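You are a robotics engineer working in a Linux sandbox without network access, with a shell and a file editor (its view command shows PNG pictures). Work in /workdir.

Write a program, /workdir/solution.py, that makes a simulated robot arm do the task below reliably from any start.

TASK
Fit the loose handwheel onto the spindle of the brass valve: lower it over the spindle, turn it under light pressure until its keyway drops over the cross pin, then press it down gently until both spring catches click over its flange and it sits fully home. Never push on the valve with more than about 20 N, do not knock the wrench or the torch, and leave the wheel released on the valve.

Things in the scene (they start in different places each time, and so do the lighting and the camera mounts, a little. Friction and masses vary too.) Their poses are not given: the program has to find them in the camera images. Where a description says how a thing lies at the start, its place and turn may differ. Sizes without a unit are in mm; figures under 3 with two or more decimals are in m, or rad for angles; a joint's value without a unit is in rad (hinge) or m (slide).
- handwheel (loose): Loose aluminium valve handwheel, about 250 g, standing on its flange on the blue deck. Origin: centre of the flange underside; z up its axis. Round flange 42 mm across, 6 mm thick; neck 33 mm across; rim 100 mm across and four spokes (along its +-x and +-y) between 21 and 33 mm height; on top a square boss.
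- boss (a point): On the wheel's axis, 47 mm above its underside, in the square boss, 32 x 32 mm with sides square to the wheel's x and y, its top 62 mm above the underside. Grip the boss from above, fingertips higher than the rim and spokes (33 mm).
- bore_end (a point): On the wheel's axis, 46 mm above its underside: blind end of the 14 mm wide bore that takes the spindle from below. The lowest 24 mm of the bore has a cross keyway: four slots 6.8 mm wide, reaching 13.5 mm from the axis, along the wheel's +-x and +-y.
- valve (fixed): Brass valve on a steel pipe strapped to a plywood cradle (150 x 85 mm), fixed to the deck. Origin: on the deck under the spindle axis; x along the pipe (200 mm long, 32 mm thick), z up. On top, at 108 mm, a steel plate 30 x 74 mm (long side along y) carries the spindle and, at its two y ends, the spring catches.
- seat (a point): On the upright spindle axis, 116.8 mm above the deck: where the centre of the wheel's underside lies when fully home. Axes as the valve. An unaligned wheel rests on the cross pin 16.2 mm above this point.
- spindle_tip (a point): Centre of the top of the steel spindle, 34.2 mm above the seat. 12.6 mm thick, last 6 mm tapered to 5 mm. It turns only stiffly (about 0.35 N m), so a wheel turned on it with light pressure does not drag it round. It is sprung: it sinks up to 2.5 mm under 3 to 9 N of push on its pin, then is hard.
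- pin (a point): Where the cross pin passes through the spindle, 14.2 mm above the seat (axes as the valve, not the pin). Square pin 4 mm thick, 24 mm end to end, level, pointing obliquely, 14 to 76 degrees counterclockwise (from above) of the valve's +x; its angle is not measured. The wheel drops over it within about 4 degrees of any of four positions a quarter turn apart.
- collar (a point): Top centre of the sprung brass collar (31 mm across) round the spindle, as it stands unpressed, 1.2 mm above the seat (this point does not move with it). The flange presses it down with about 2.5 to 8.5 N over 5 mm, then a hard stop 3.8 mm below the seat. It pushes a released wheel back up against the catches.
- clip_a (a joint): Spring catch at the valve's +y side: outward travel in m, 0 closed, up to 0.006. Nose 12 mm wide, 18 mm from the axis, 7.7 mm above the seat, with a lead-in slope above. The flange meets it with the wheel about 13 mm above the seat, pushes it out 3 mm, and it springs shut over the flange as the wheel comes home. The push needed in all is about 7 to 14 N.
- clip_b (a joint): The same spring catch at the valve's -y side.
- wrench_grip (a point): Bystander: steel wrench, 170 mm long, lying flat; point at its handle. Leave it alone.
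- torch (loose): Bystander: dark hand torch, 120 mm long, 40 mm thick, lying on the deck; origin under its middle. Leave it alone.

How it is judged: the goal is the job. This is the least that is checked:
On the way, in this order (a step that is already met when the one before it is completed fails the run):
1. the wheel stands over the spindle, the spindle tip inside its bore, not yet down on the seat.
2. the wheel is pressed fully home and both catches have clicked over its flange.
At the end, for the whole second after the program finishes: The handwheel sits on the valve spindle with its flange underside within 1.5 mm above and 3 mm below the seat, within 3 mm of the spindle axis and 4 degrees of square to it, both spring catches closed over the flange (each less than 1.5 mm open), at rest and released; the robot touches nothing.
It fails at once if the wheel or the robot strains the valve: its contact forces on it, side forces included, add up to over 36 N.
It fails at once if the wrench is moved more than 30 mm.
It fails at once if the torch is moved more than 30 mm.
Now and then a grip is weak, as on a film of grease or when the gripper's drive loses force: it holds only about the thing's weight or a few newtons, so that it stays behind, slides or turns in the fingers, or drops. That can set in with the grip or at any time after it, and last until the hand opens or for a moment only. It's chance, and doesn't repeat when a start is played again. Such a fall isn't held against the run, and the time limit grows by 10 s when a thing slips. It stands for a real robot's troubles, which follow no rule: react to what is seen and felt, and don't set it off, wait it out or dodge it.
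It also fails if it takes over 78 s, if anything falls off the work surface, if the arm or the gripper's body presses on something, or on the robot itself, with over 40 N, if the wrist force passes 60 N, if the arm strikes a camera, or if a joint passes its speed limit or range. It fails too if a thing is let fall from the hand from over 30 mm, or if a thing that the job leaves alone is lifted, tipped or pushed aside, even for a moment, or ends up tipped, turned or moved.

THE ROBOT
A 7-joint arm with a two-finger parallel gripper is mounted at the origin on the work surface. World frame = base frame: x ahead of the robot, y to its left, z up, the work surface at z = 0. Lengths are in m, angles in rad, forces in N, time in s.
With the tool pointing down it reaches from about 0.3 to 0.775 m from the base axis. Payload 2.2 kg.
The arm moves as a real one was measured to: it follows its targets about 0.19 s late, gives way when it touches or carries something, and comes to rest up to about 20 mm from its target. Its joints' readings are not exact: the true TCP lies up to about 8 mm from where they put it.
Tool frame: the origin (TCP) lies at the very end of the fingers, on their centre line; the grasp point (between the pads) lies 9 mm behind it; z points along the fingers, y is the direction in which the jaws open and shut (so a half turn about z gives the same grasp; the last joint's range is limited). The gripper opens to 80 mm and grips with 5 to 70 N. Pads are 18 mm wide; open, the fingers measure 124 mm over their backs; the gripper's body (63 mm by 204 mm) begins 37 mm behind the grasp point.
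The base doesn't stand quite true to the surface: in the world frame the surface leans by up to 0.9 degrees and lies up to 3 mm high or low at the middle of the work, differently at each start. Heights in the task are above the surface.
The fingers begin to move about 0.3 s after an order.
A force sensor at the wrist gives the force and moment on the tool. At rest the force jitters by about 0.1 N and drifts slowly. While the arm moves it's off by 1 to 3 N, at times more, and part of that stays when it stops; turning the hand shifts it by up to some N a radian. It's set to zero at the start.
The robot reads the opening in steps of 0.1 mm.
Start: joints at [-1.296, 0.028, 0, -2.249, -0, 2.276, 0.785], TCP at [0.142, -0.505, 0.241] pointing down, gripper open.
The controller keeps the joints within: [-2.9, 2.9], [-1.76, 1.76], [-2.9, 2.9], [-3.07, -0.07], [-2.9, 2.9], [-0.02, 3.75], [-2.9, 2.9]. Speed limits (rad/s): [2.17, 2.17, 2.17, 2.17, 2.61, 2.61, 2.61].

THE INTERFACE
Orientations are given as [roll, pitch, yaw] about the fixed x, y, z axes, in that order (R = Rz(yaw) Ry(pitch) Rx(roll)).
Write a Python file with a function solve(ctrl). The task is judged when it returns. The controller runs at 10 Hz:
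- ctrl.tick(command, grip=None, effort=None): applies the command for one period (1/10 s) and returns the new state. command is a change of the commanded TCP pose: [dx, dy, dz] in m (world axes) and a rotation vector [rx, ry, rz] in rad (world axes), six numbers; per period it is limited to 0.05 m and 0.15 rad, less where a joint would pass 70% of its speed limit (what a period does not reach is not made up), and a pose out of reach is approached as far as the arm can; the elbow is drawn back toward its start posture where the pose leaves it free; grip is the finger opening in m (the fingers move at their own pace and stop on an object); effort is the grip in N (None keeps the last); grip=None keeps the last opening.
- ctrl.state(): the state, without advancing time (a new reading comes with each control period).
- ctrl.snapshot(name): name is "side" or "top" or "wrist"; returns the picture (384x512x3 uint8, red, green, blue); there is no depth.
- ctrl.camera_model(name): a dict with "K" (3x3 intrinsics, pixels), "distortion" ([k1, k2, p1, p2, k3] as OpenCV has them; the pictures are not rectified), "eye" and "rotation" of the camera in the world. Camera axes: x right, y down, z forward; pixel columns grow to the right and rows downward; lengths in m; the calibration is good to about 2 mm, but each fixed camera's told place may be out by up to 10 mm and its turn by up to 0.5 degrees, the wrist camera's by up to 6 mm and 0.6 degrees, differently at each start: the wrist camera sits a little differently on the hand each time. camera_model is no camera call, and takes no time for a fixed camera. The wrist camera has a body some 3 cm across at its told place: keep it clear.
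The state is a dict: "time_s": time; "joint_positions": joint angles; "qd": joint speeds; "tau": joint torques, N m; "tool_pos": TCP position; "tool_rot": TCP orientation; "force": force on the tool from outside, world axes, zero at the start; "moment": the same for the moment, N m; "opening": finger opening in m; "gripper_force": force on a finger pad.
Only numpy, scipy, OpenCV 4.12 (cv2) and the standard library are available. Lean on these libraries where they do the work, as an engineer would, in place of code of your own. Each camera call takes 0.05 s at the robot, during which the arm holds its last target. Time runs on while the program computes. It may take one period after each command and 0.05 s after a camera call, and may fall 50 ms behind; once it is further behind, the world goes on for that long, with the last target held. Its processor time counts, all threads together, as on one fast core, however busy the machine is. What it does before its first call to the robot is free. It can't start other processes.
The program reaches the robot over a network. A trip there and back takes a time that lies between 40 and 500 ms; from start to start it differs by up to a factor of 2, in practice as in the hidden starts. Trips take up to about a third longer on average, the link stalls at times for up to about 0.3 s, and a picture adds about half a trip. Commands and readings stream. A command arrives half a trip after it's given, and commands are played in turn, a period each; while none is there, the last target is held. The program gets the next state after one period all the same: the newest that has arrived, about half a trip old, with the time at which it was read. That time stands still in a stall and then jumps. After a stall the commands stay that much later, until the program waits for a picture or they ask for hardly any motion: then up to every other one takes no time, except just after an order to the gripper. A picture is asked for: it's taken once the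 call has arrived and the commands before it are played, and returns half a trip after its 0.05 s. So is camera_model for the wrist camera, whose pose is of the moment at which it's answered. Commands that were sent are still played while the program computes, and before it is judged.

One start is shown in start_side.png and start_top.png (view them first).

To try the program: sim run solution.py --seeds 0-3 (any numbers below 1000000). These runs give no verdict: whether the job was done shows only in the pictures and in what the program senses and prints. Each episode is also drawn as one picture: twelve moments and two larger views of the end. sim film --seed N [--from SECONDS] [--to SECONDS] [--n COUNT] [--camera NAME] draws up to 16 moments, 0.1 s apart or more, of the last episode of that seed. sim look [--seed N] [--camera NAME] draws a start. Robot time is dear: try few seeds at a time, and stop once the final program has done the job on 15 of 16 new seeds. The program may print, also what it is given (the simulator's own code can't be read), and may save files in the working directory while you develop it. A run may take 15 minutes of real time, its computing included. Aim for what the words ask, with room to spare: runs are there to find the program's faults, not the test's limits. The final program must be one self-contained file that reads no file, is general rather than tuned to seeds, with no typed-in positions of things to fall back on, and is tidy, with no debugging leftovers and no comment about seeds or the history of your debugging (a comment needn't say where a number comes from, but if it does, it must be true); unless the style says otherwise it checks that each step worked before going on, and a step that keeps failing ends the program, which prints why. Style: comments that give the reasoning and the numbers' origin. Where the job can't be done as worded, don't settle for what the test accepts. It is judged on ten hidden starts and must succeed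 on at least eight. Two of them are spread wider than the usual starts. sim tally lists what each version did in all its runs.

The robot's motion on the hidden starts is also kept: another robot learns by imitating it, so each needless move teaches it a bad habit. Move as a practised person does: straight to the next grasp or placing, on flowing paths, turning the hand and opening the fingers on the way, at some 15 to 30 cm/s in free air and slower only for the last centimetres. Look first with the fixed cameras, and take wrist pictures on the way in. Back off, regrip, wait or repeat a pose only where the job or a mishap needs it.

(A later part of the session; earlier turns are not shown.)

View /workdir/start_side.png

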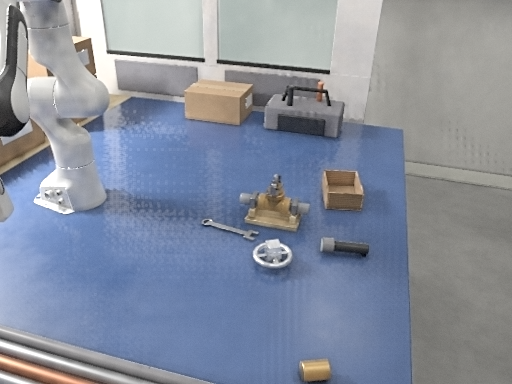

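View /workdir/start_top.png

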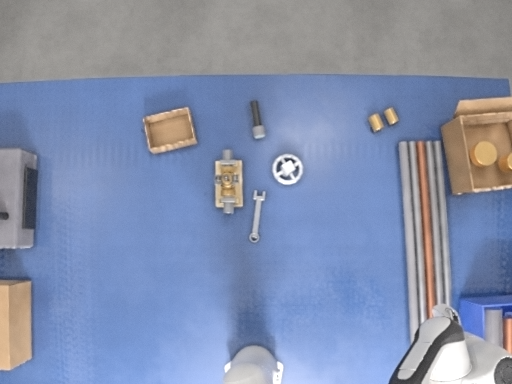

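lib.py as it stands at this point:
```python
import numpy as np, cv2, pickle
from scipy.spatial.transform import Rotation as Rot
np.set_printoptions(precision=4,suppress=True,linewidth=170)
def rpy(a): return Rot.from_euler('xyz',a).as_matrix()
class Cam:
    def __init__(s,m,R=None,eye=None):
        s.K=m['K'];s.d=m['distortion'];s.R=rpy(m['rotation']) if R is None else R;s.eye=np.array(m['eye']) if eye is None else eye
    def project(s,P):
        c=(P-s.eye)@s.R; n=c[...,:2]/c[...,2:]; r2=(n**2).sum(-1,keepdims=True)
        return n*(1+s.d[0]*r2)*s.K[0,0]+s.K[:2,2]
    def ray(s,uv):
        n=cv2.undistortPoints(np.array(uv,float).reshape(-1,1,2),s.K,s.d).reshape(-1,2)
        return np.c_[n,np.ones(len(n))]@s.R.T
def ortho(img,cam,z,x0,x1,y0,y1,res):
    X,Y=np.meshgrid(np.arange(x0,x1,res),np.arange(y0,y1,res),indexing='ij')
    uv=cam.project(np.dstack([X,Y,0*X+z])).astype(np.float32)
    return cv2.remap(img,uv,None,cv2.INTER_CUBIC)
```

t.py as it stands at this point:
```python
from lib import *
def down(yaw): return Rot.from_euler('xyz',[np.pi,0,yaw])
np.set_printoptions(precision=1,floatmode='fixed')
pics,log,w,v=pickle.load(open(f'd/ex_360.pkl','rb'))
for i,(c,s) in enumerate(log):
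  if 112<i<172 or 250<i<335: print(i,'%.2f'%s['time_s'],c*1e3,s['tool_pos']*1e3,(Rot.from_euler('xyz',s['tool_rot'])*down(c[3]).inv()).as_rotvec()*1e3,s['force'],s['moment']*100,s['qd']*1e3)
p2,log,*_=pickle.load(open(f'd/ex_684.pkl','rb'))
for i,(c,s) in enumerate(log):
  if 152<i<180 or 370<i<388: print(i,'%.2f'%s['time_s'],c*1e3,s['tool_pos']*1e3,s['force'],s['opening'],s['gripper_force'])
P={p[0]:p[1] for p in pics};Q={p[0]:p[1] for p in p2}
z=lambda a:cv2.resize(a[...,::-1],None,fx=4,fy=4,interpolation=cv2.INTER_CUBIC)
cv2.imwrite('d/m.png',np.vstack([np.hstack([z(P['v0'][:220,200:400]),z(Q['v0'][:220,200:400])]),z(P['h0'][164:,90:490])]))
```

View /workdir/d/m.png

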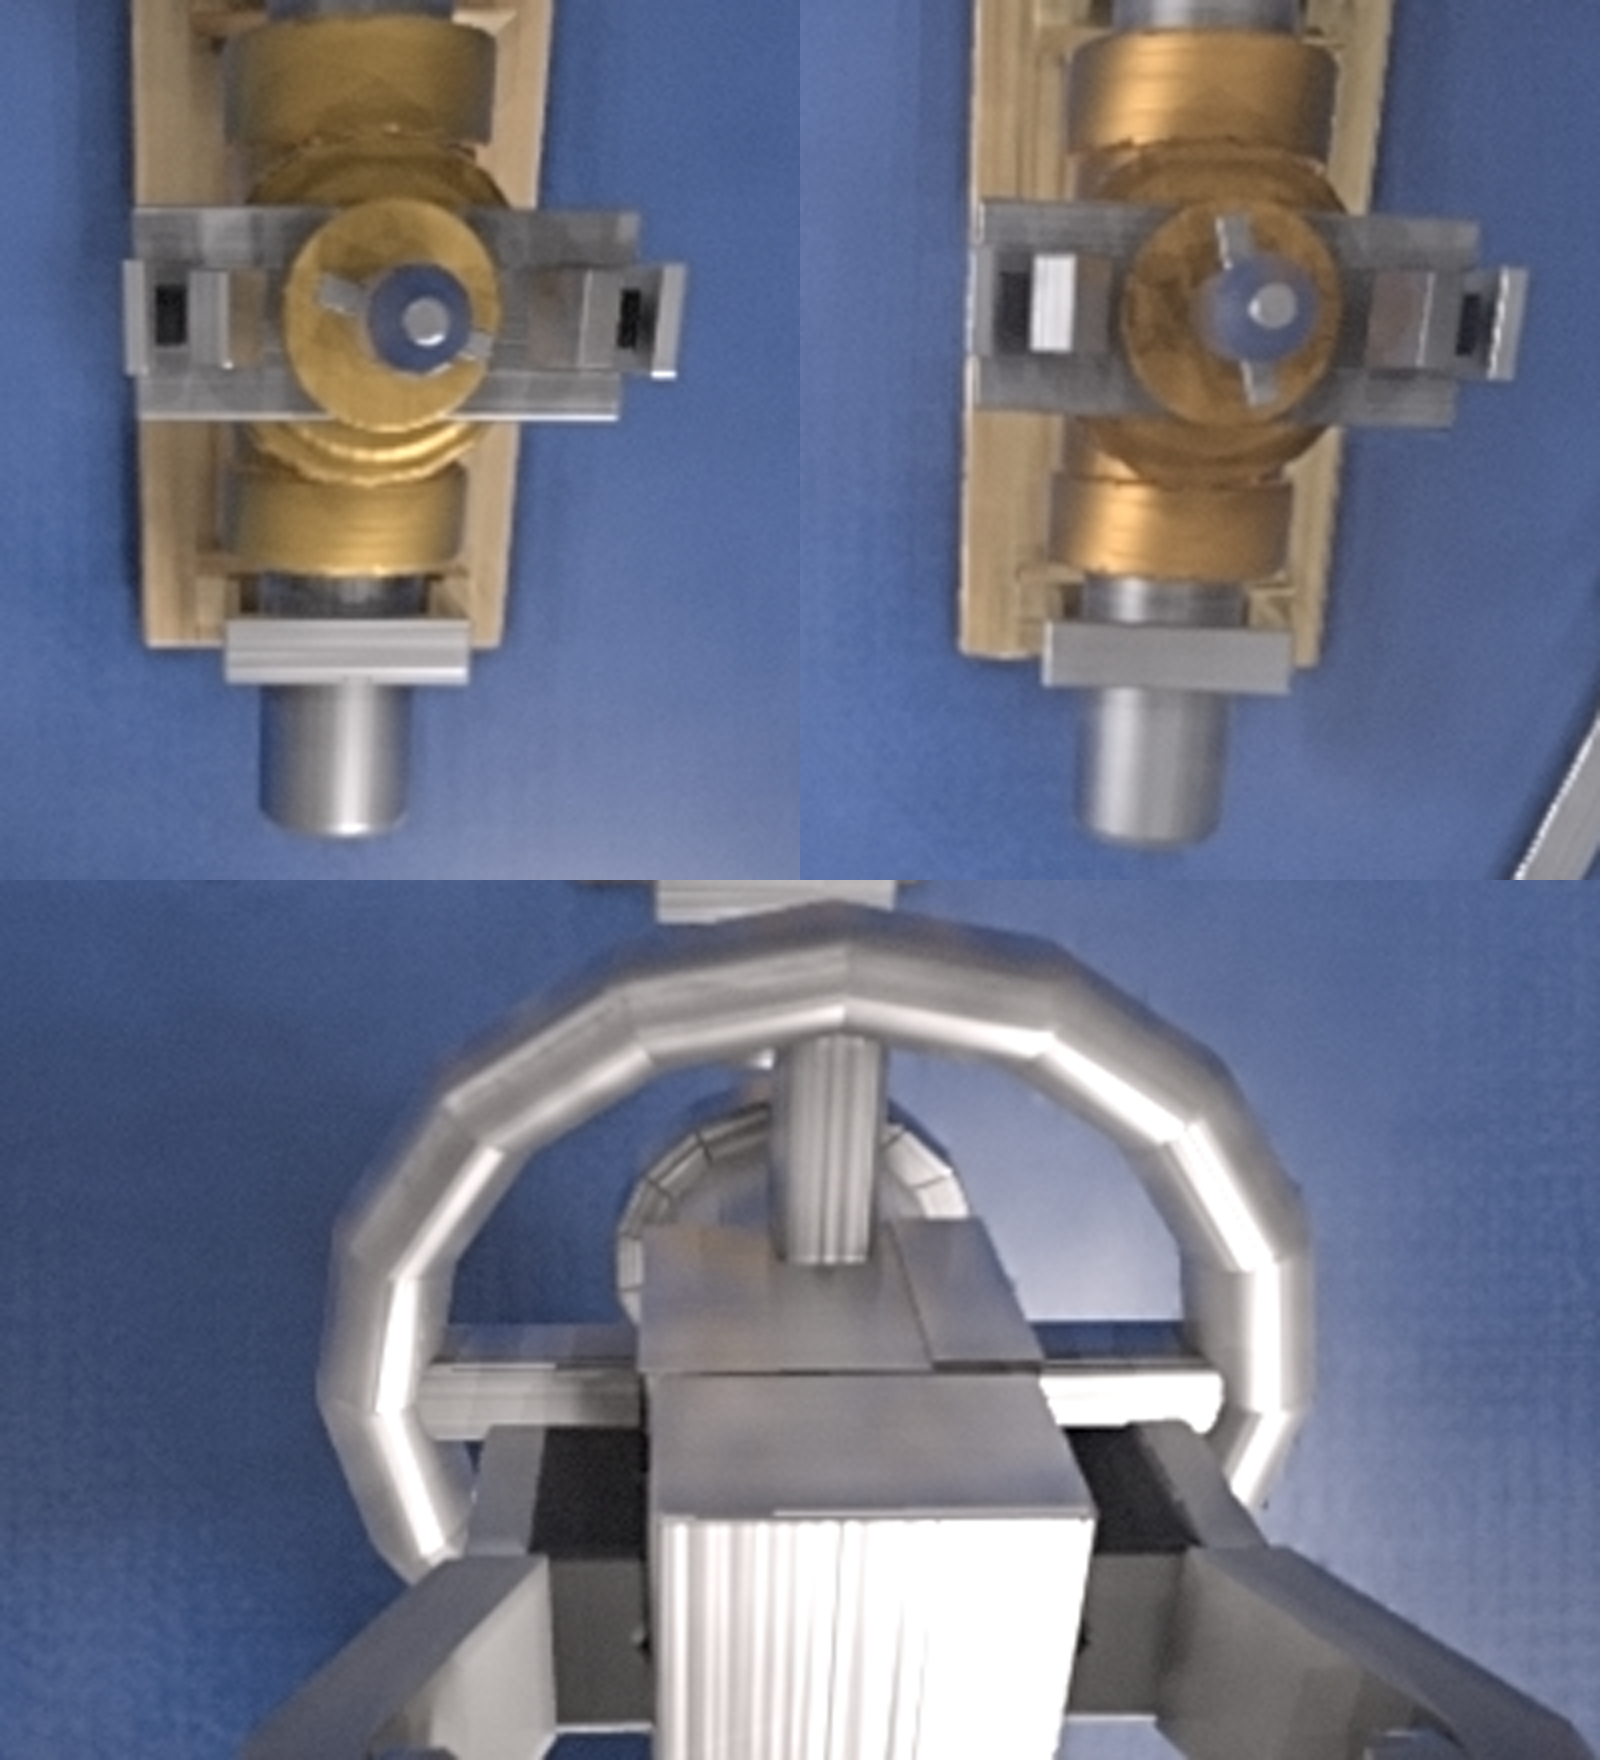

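```bash
cd /workdir; cat > t.py <<'E'
from lib import *
p1=pickle.load(open(f'd/ex_360.pkl','rb'))[0];p2=pickle.load(open(f'd/ex_684.pkl','rb'))[0]
P={p[0]:p[1] for p in p1};Q={p[0]:p[1] for p in p2}
def z(im,x0,y0,w,h,f):
    a=cv2.resize((255*(im[y0:y0+h,x0:x0+w,::-1]/255)**.7).astype(np.uint8),None,fx=f,fy=f,interpolation=cv2.INTER_CUBIC)
    for x in range(x0,x0+w,20):
        cv2.putText(a,str(x),(int((x-x0+.5)*f),12),0,.4,(0,255,255))
        for y in range(y0,y0+h,20): cv2.circle(a,(int((x-x0+.5)*f),int((y-y0+.5)*f)),1,(0,255,255),-1);cv2.putText(a,str(y),(0,int((y-y0+.5)*f)),0,.4,(0,255,255))
    return a
cv2.imwrite('d/m.png',np.vstack([np.hstack([z(Q['w0'],60,280,130,104,7),z(Q['w0'],380,280,130,104,7)]),z(Q['h0'],160,280,260,104,7)]))
cv2.imwrite('d/m2.png',np.hstack([z(Q['v1'],220,80,160,280,4),z(Q['v2'],140,100,280,280,4)]))
E
python3 t.py
cat > armsim.py <<'E'
from lib import *
A=[0,0,0,.0825,-.0825,0,.088];Dd=[.333,0,.316,0,.384,0,0];AL=np.array([0,-1,1,1,-1,1,1])*np.pi/2
def fk(q,L=.2194):
    T=np.eye(4);o=[];z=[]
    for a,d,al,t in zip(A,Dd,AL,q):
        c,s,ca,sa=np.cos(t),np.sin(t),np.cos(al),np.sin(al)
        T=T@np.array([[c,-s,0,a],[s*ca,c*ca,-sa,-d*sa],[s*sa,c*sa,ca,d*ca],[0,0,0,1]]);o.append(T[:3,3]);z.append(T[:3,2])
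    p=T[:3,3]+L*T[:3,2];z=np.array(z)
    return p,T[:3,:3]@np.array([[.70711,.70711,0],[-.70711,.70711,0],[0,0,1]]),np.vstack([np.cross(z,p-np.array(o)).T,z.T])
Q0=np.array([-1.296,0.028,0,-2.249,0,2.276,0.785])
def ik(qd,dx,kn):
    p,R,J=fk(qd);pt=p+dx[:3];Rt=cv2.Rodrigues(dx[3:])[0]@R
    Jp=np.linalg.pinv(J);qd=qd+kn*(np.eye(7)-Jp@J)@(Q0-qd)
    for _ in range(3):
        p,R,J=fk(qd);qd=qd+np.linalg.pinv(J)@np.r_[pt-p,Rot.from_matrix(Rt@R.T).as_rotvec()]
    return qd
Kq=np.array([40,30,50,25,35,25,10.]);Dq=np.array([4,6,5,5,3,2,1.]);Mq=np.array([1.3,1.6,1.1,.9,.1,.1,.08])
def step(q,v,qd,P,F,dt=.05):
    f,b,kx,kr,dx,dr,ms=P[:7],P[7:14],*P[14:19]
    J=fk(q)[2];Jf=J.copy();Jf[:3]+=np.cross(J[3:].T,-P[20]*J[3:,6]).T
    K=Jf.T@np.diag([kx*100]*3+[kr*10]*3)@Jf+np.diag(Kq);D=Jf.T@np.diag([dx*10]*3+[dr]*3)@Jf+np.diag(Dq)
    H=D+K*dt/2+np.diag(Mq*ms/dt);r=K@(qd-q)+b+J[:3].T@F+Mq*ms/dt*v;v=v.copy()
    for _ in range(8):
        for i in range(7):
            x=r[i]-H[i]@v+H[i,i]*v[i];v[i]=(x-max(-f[i],min(f[i],x)))/H[i,i]
    return q+v*dt,v
def prep(k):
    pics,log,*_=pickle.load(open(f'd/ex_{k}.pkl','rb'))
    s0=pics[0][3];c0=np.r_[s0['tool_pos'],s0['tool_rot'][2]];qd=Q0;QD=[]
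    for c,s in log:
        d=c-c0;c0=c;qd=ik(qd,np.r_[d[:3],0,0,d[3]],.05);QD.append(qd)
    return np.array([s['time_s'] for c,s in log]),np.array(QD),np.array([s['joint_positions'] for c,s in log]),k
def res(P):
    out=[]
    for n,(t,QD,Q,k) in enumerate(data):
        q=Q[0];v=np.zeros(7);ts=np.arange(t[0],t[360],.05);qs=[]
        qds=np.array([np.interp(ts-P[[19,21][n]],t,QD[:,j]) for j in range(7)]).T
        for tt,qd in zip(ts,qds):
            q,v=step(q,v,qd,P,np.array([0,0,-2.7*(k==360 and tt>t[192])]));qs.append(q)
        qs=np.array([np.interp(t[:360],ts,np.array(qs)[:,j]) for j in range(7)]).T
        for i in range(0,360,2):
            if 166<i<200: continue
            out.append(fk(Q[i])[2]@(qs[i]-Q[i])*[1e3,1e3,1e3,300,300,300]/(1+30*abs(Q[i+1]-Q[i]).max()))
    return np.ravel(out)
if __name__=='__main__':
    from scipy.optimize import least_squares
    from multiprocessing import Pool
    data=[prep(360),prep(684)];print(fk(data[0][2][0])[0])
    P=np.r_[.6,1,.6,1,.4,.3,.2,np.zeros(7),4,1.5,3.7,2,1,.2,.11,.2]
    pool=Pool(4)
    def jac(P):
        r=pool.map(res,[P]+[P+.004*e for e in np.eye(len(P))]);return (np.array(r[1:])-r[0]).T/.004
    print(res(P).reshape(-1,6).std(0))
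    o=least_squares(res,P,jac,loss='soft_l1',max_nfev=20);print(o.x,o.fun.reshape(-1,6).std(0));np.save('d/P.npy',o.x)
E
time OMP_NUM_THREADS=1 python3 armsim.py
```

View /workdir/d/m.png

View /workdir/d/m2.png

```text
[ 0.1424 -0.505   0.2381]
[ 6.2594  2.4285 16.0118  6.4846 11.0543  3.4285]
[ 0.8775  2.3805 -5.769   1.5506  2.8446  3.5284  1.6599  7.1412 -8.3896 -9.2481  7.5937  1.5651  4.6029 -0.4435 16.8518 13.0762  6.5112  7.848  -0.0731  0.2877  0.1197
  0.3293] [ 1.8893  1.9661 10.1909  5.4813  5.0743  2.2088]
/workdir/armsim.py:25: RuntimeWarning: overflow encountered in matmul
  x=r[i]-H[i]@v+H[i,i]*v[i];v[i]=(x-max(-f[i],min(f[i],x)))/H[i,i]
/workdir/armsim.py:25: RuntimeWarning: invalid value encountered in matmul
  x=r[i]-H[i]@v+H[i,i]*v[i];v[i]=(x-max(-f[i],min(f[i],x)))/H[i,i]
/workdir/armsim.py:22: RuntimeWarning: overflow encountered in multiply
  H=D+K*dt/2+np.diag(Mq*ms/dt);r=K@(qd-q)+b+J[:3].T@F+Mq*ms/dt*v;v=v.copy()
/workdir/armsim.py:22: RuntimeWarning: overflow encountered in add
  H=D+K*dt/2+np.diag(Mq*ms/dt);r=K@(qd-q)+b+J[:3].T@F+Mq*ms/dt*v;v=v.copy()
/workdir/armsim.py:25: RuntimeWarning: invalid value encountered in scalar subtract
  x=r[i]-H[i]@v+H[i,i]*v[i];v[i]=(x-max(-f[i],min(f[i],x)))/H[i,i]

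real	0m37.099s
user	2m0.064s
sys	0m0.116s
```

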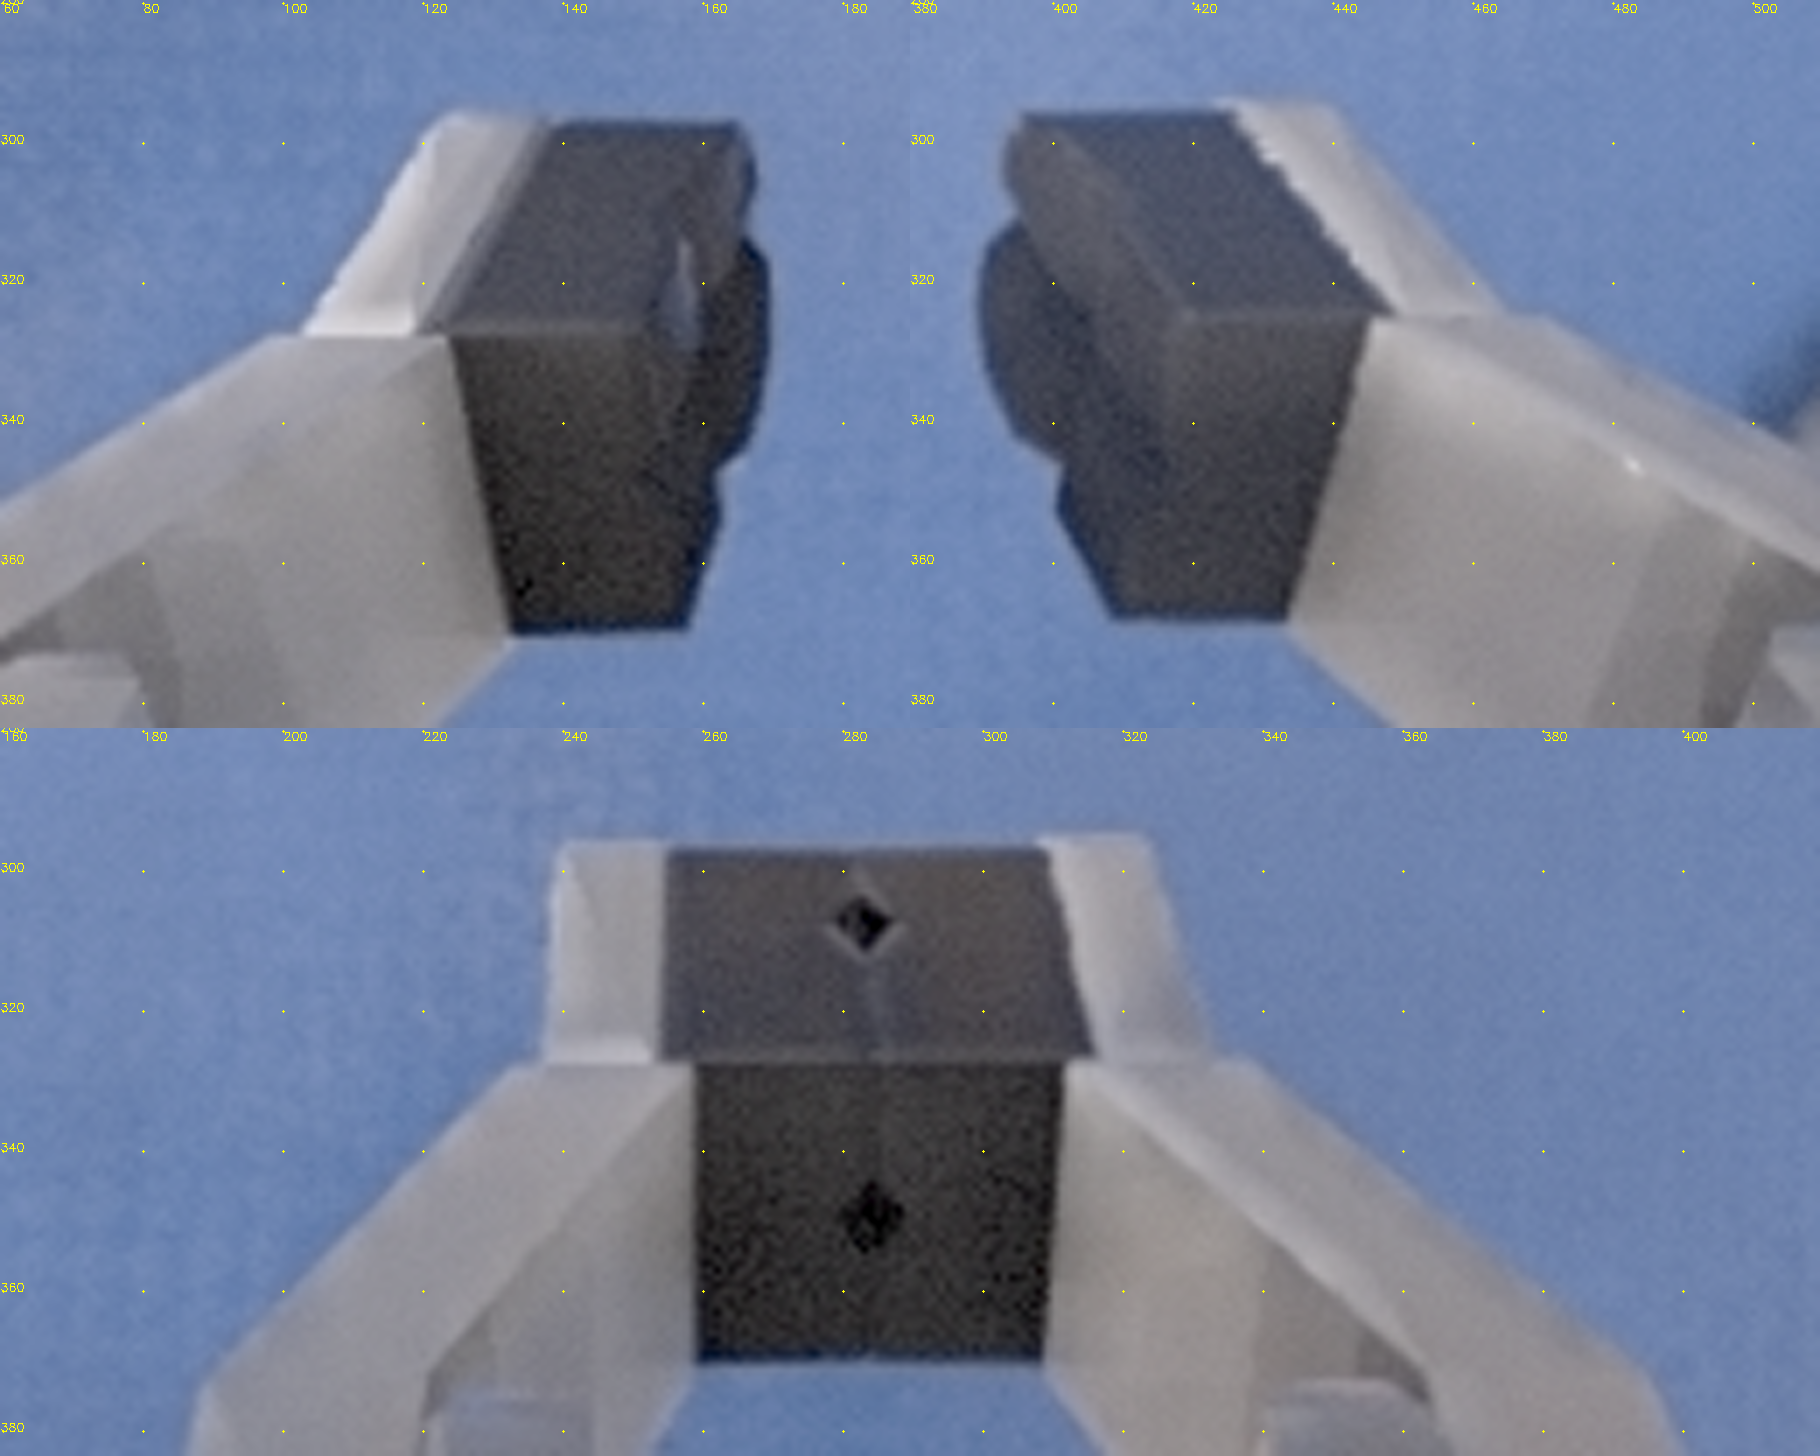

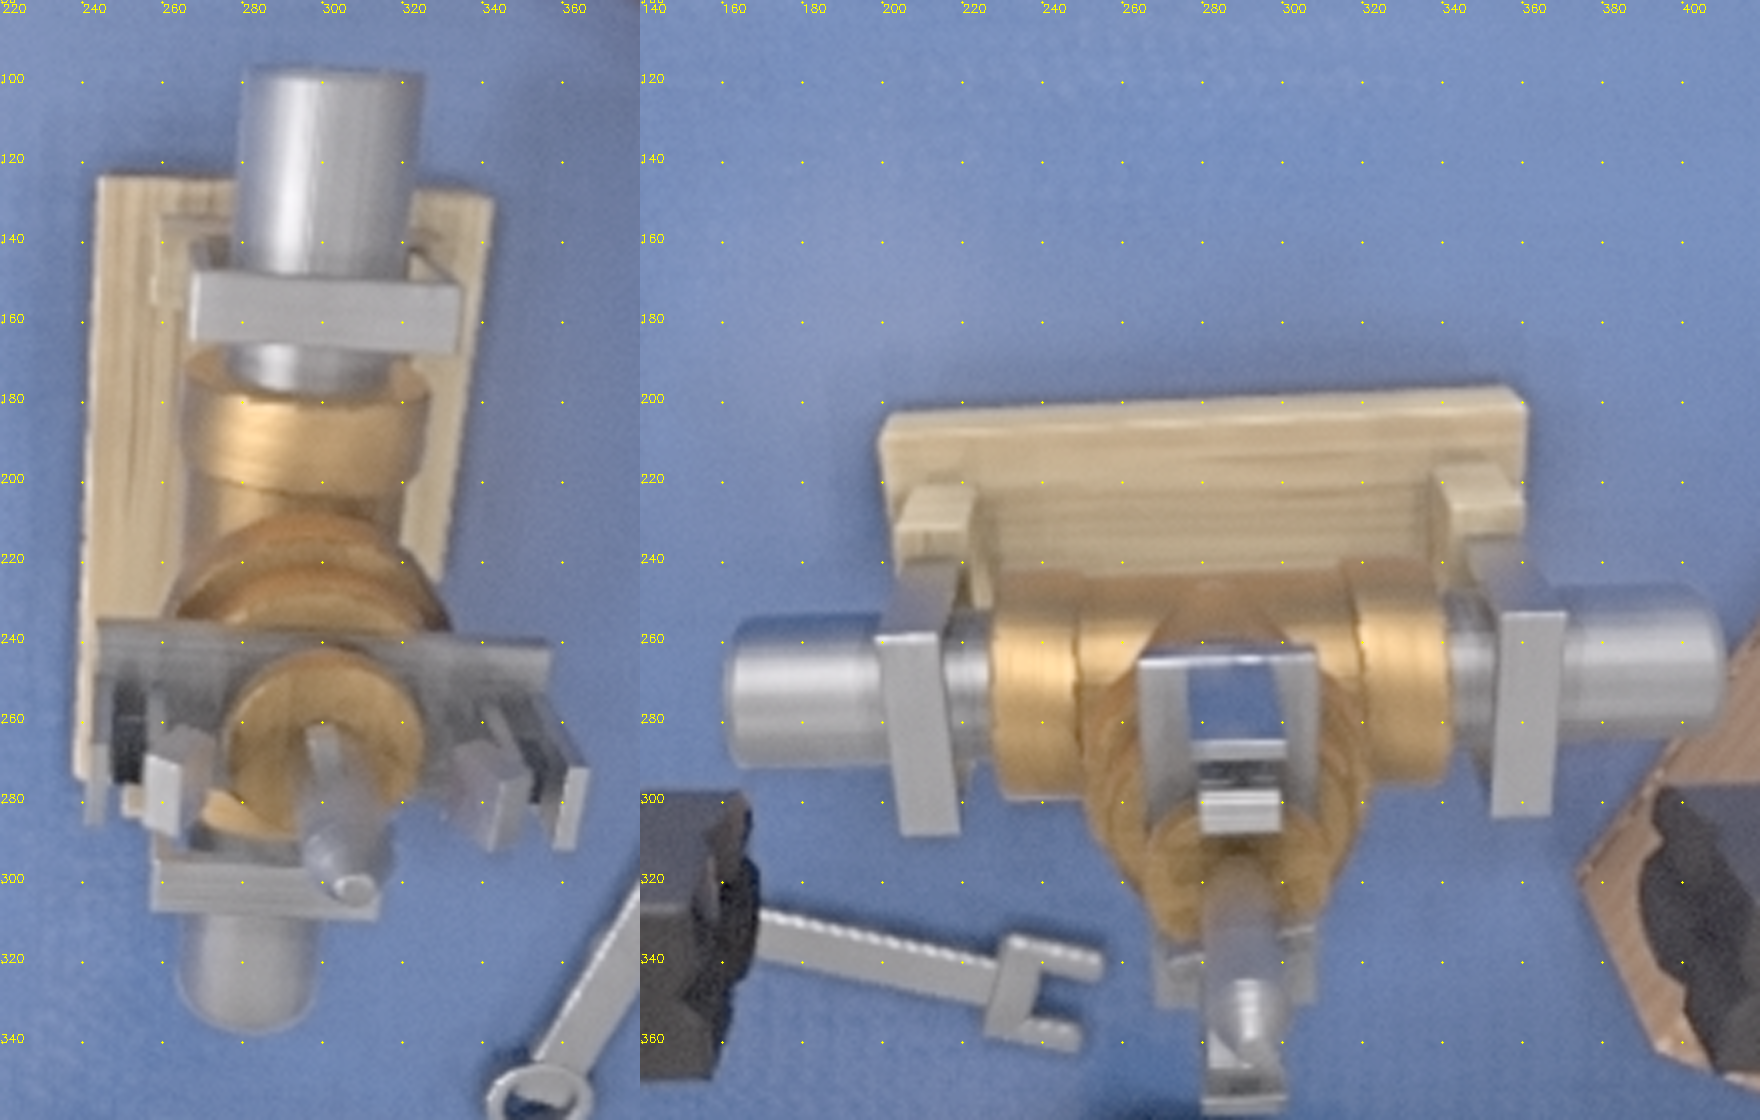

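```bash
cd /workdir; python3 - <<'E'
s=open('armsim.py').read()
s=s.replace("out.append(fk(Q[i])[2]@(qs[i]-Q[i])*","a,b=fk(qs[i]),fk(Q[i]);out.append(np.r_[a[0]-b[0],cv2.Rodrigues(a[1]@b[1].T)[0].ravel()]*")
s=s.replace("def prep(k):","def prep(k,kn=.05):").replace("d[3]],.05)","d[3]],kn)")
s=s.replace("    data=[prep","    for kn in (.02,.05,.1,.2): d=prep(360,kn);print(kn,(d[1][:-3]-d[2][3:]).std(0))\n    data=[prep")
s=s.replace("max_nfev=20","max_nfev=25,bounds=(np.r_[[0]*7,[-3]*7,[0]*8],np.r_[[3]*14,10,4,10,5,3,.4,.25,.4])")
open('armsim.py','w').write(s)
E
OMP_NUM_THREADS=1 python3 armsim.py
cat > t.py <<'E'
from lib import *
from scipy.optimize import least_squares
p2=pickle.load(open(f'd/ex_684.pkl','rb'))[0];Q={p[0]:p for p in p2}
_,_,m,s=Q['start'];R=rpy(s['tool_rot']);cam=Cam(m,R.T@rpy(m['rotation']),R.T@(m['eye']-s['tool_pos']))
pts=dict(A=[(123,295.7),(439.5,294.5),(239,295.8),(323,295)],B=[(102.7,327.3),(464,324.5),(237.5,327.3),(333,326.5)],C=[(132.5,370.3),(433.3,368.3),(259,370.3),(308.5,370)],E=[(124,327.5),(445,325),(259,327.5),(311.3,327)],F=[(138,297),(425.5,295.7),(254.7,297),(309,297)],G=[(119.5,326.5),(448.5,324.5),(253.5,327),(316,326.5)],H=[(98,327.5),(470.5,325),(233,327.5),(339,327)])
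for k,uv in pts.items():
    f=lambda x:(cam.project(np.array([[x[0],x[3]+sg*(x[1]+o),x[2]] for o in(40.2,.25) for sg in(-1,1)])/1e3)-uv).ravel()
    o=least_squares(f,np.zeros(4));print(k,o.x,o.fun.std())
c1,c2=Cam(Q['v1'][2]),Cam(Q['v2'][2])
def f(x):
    zc,zs,x0,x1,ys,zp,zb,yb,xb,zl=x[12:]
    P1=[((75,42.5,zc),(244,123.5)),((75,-42.5,zc),(343,129)),((-75,42.5,zc),(238,274)),((x1,ys,zs),(267,147)),((x1,-ys,zs),(334.5,151)),((x0,ys,zs),(266.5,164)),((x0,-ys,zs),(333,167.5)),((-x1,ys,zs),(257,307)),((-x1,-ys,zs),(314,310)),((0,0,151),(308,301.7)),((15,37,zl),(244,234)),((15,-37,zl),(354,240)),((15,-37,zp),(357,243)),((xb,-yb,zb),(367,271.5)),((-xb,-yb,zb),(363.5,292)),((-xb,yb,zb),(240.5,285.5))]
    P2=[((-75,42.5,0),(202,202.5)),((75,42.5,0),(357,196)),((-75,42.5,zc),(199,208)),((75,42.5,zc),(361,201)),((-x1,ys,zs),(198.5,258)),((-x0,ys,zs),(213.5,257.5)),((-x1,-ys,zs),(204.5,308.3)),((-x0,-ys,zs),(219,308)),((x0,ys,zs),(355,252.5)),((x1,ys,zs),(370.7,252.3)),((x0,-ys,zs),(352.3,303.5)),((x1,-ys,zs),(367,303)),((-15,37,zp),(264,264)),((15,37,zp),(308.5,262.5))]
    r=[]
    for c,P,y in((c1,P1,x[:6]),(c2,P2,x[6:12])):
        r.append((c.project(np.array([p[0] for p in P])/1e3@rpy(y[3:]).T+y[:3])-[p[1] for p in P]).ravel())
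    return np.r_[r[0],r[1],zp-108]
o=least_squares(f,np.r_[.6,.17,0,0,0,.35,.6,.17,0,0,0,.35,12,65,58,70,22,108,130,37,7,104]);print(o.x[:6],o.x[6:12],o.x[12:],o.fun.std())
P=np.array([[[x,0,z] for x in(-90,90)] for z in (40,45,50)])/1e3;print(c2.project(P@rpy(o.x[9:12]).T+o.x[6:9]))
E
python3 t.py
```

```text
0.02 [0.1383 0.0552 0.1432 0.0283 0.2195 0.0368 0.136 ]
0.05 [0.147  0.0516 0.1494 0.028  0.2101 0.0343 0.1312]
0.1 [0.1535 0.0503 0.1555 0.0279 0.2073 0.0333 0.1299]
0.2 [0.1576 0.0496 0.1595 0.0278 0.2061 0.0329 0.1292]
[ 0.1424 -0.505   0.2381]
[1.8202 1.8875 1.7204 2.4176 2.5807 2.7379]
[ 0.3138  1.0236  0.3149  0.9862  0.5811  0.8687  0.4628 -0.0305  1.4493 -0.4273 -0.8735 -0.6363  0.0219 -0.0232  4.0596  1.9328  2.4154  1.8718  0.4223  0.2358  0.0992
  0.2748] [0.8072 0.935  1.1026 1.8804 0.8559 2.0938]
A [ 6.7174 14.0534 -4.2035 -3.9273] 0.42669501975418295
B [  6.7677  13.9313 -18.8764  -4.0235] 0.7623972968810838
C [-10.186    7.5588 -19.3287  -3.8395] 0.41611405128139406
E [  7.1936   7.4586 -19.4112  -3.9572] 0.5468375592073619
F [ 6.3365  8.9869 -4.432  -3.7185] 0.3071444371045949
G [  6.8499   9.0317 -18.7993  -4.0237] 0.4394023301486655
H [  6.9152  15.4338 -19.1978  -3.7991] 0.6397619876834283
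[ 0.6121  0.1678  0.0011 -0.0097 -0.0051  0.3145] [ 0.6142  0.1607  0.0028 -0.0203 -0.0019  0.3149] [ 14.9077  74.3072  54.8031  66.7512  23.595  108.1066 130.1345  37.2007   6.9488 104.1063] 0.4943449834532544
[[[183.2032 262.3024]
  [383.1804 255.1115]]

 [[181.852  265.246 ]
  [385.2102 258.0005]]

 [[180.4555 268.2891]
  [387.3095 260.9894]]]
```

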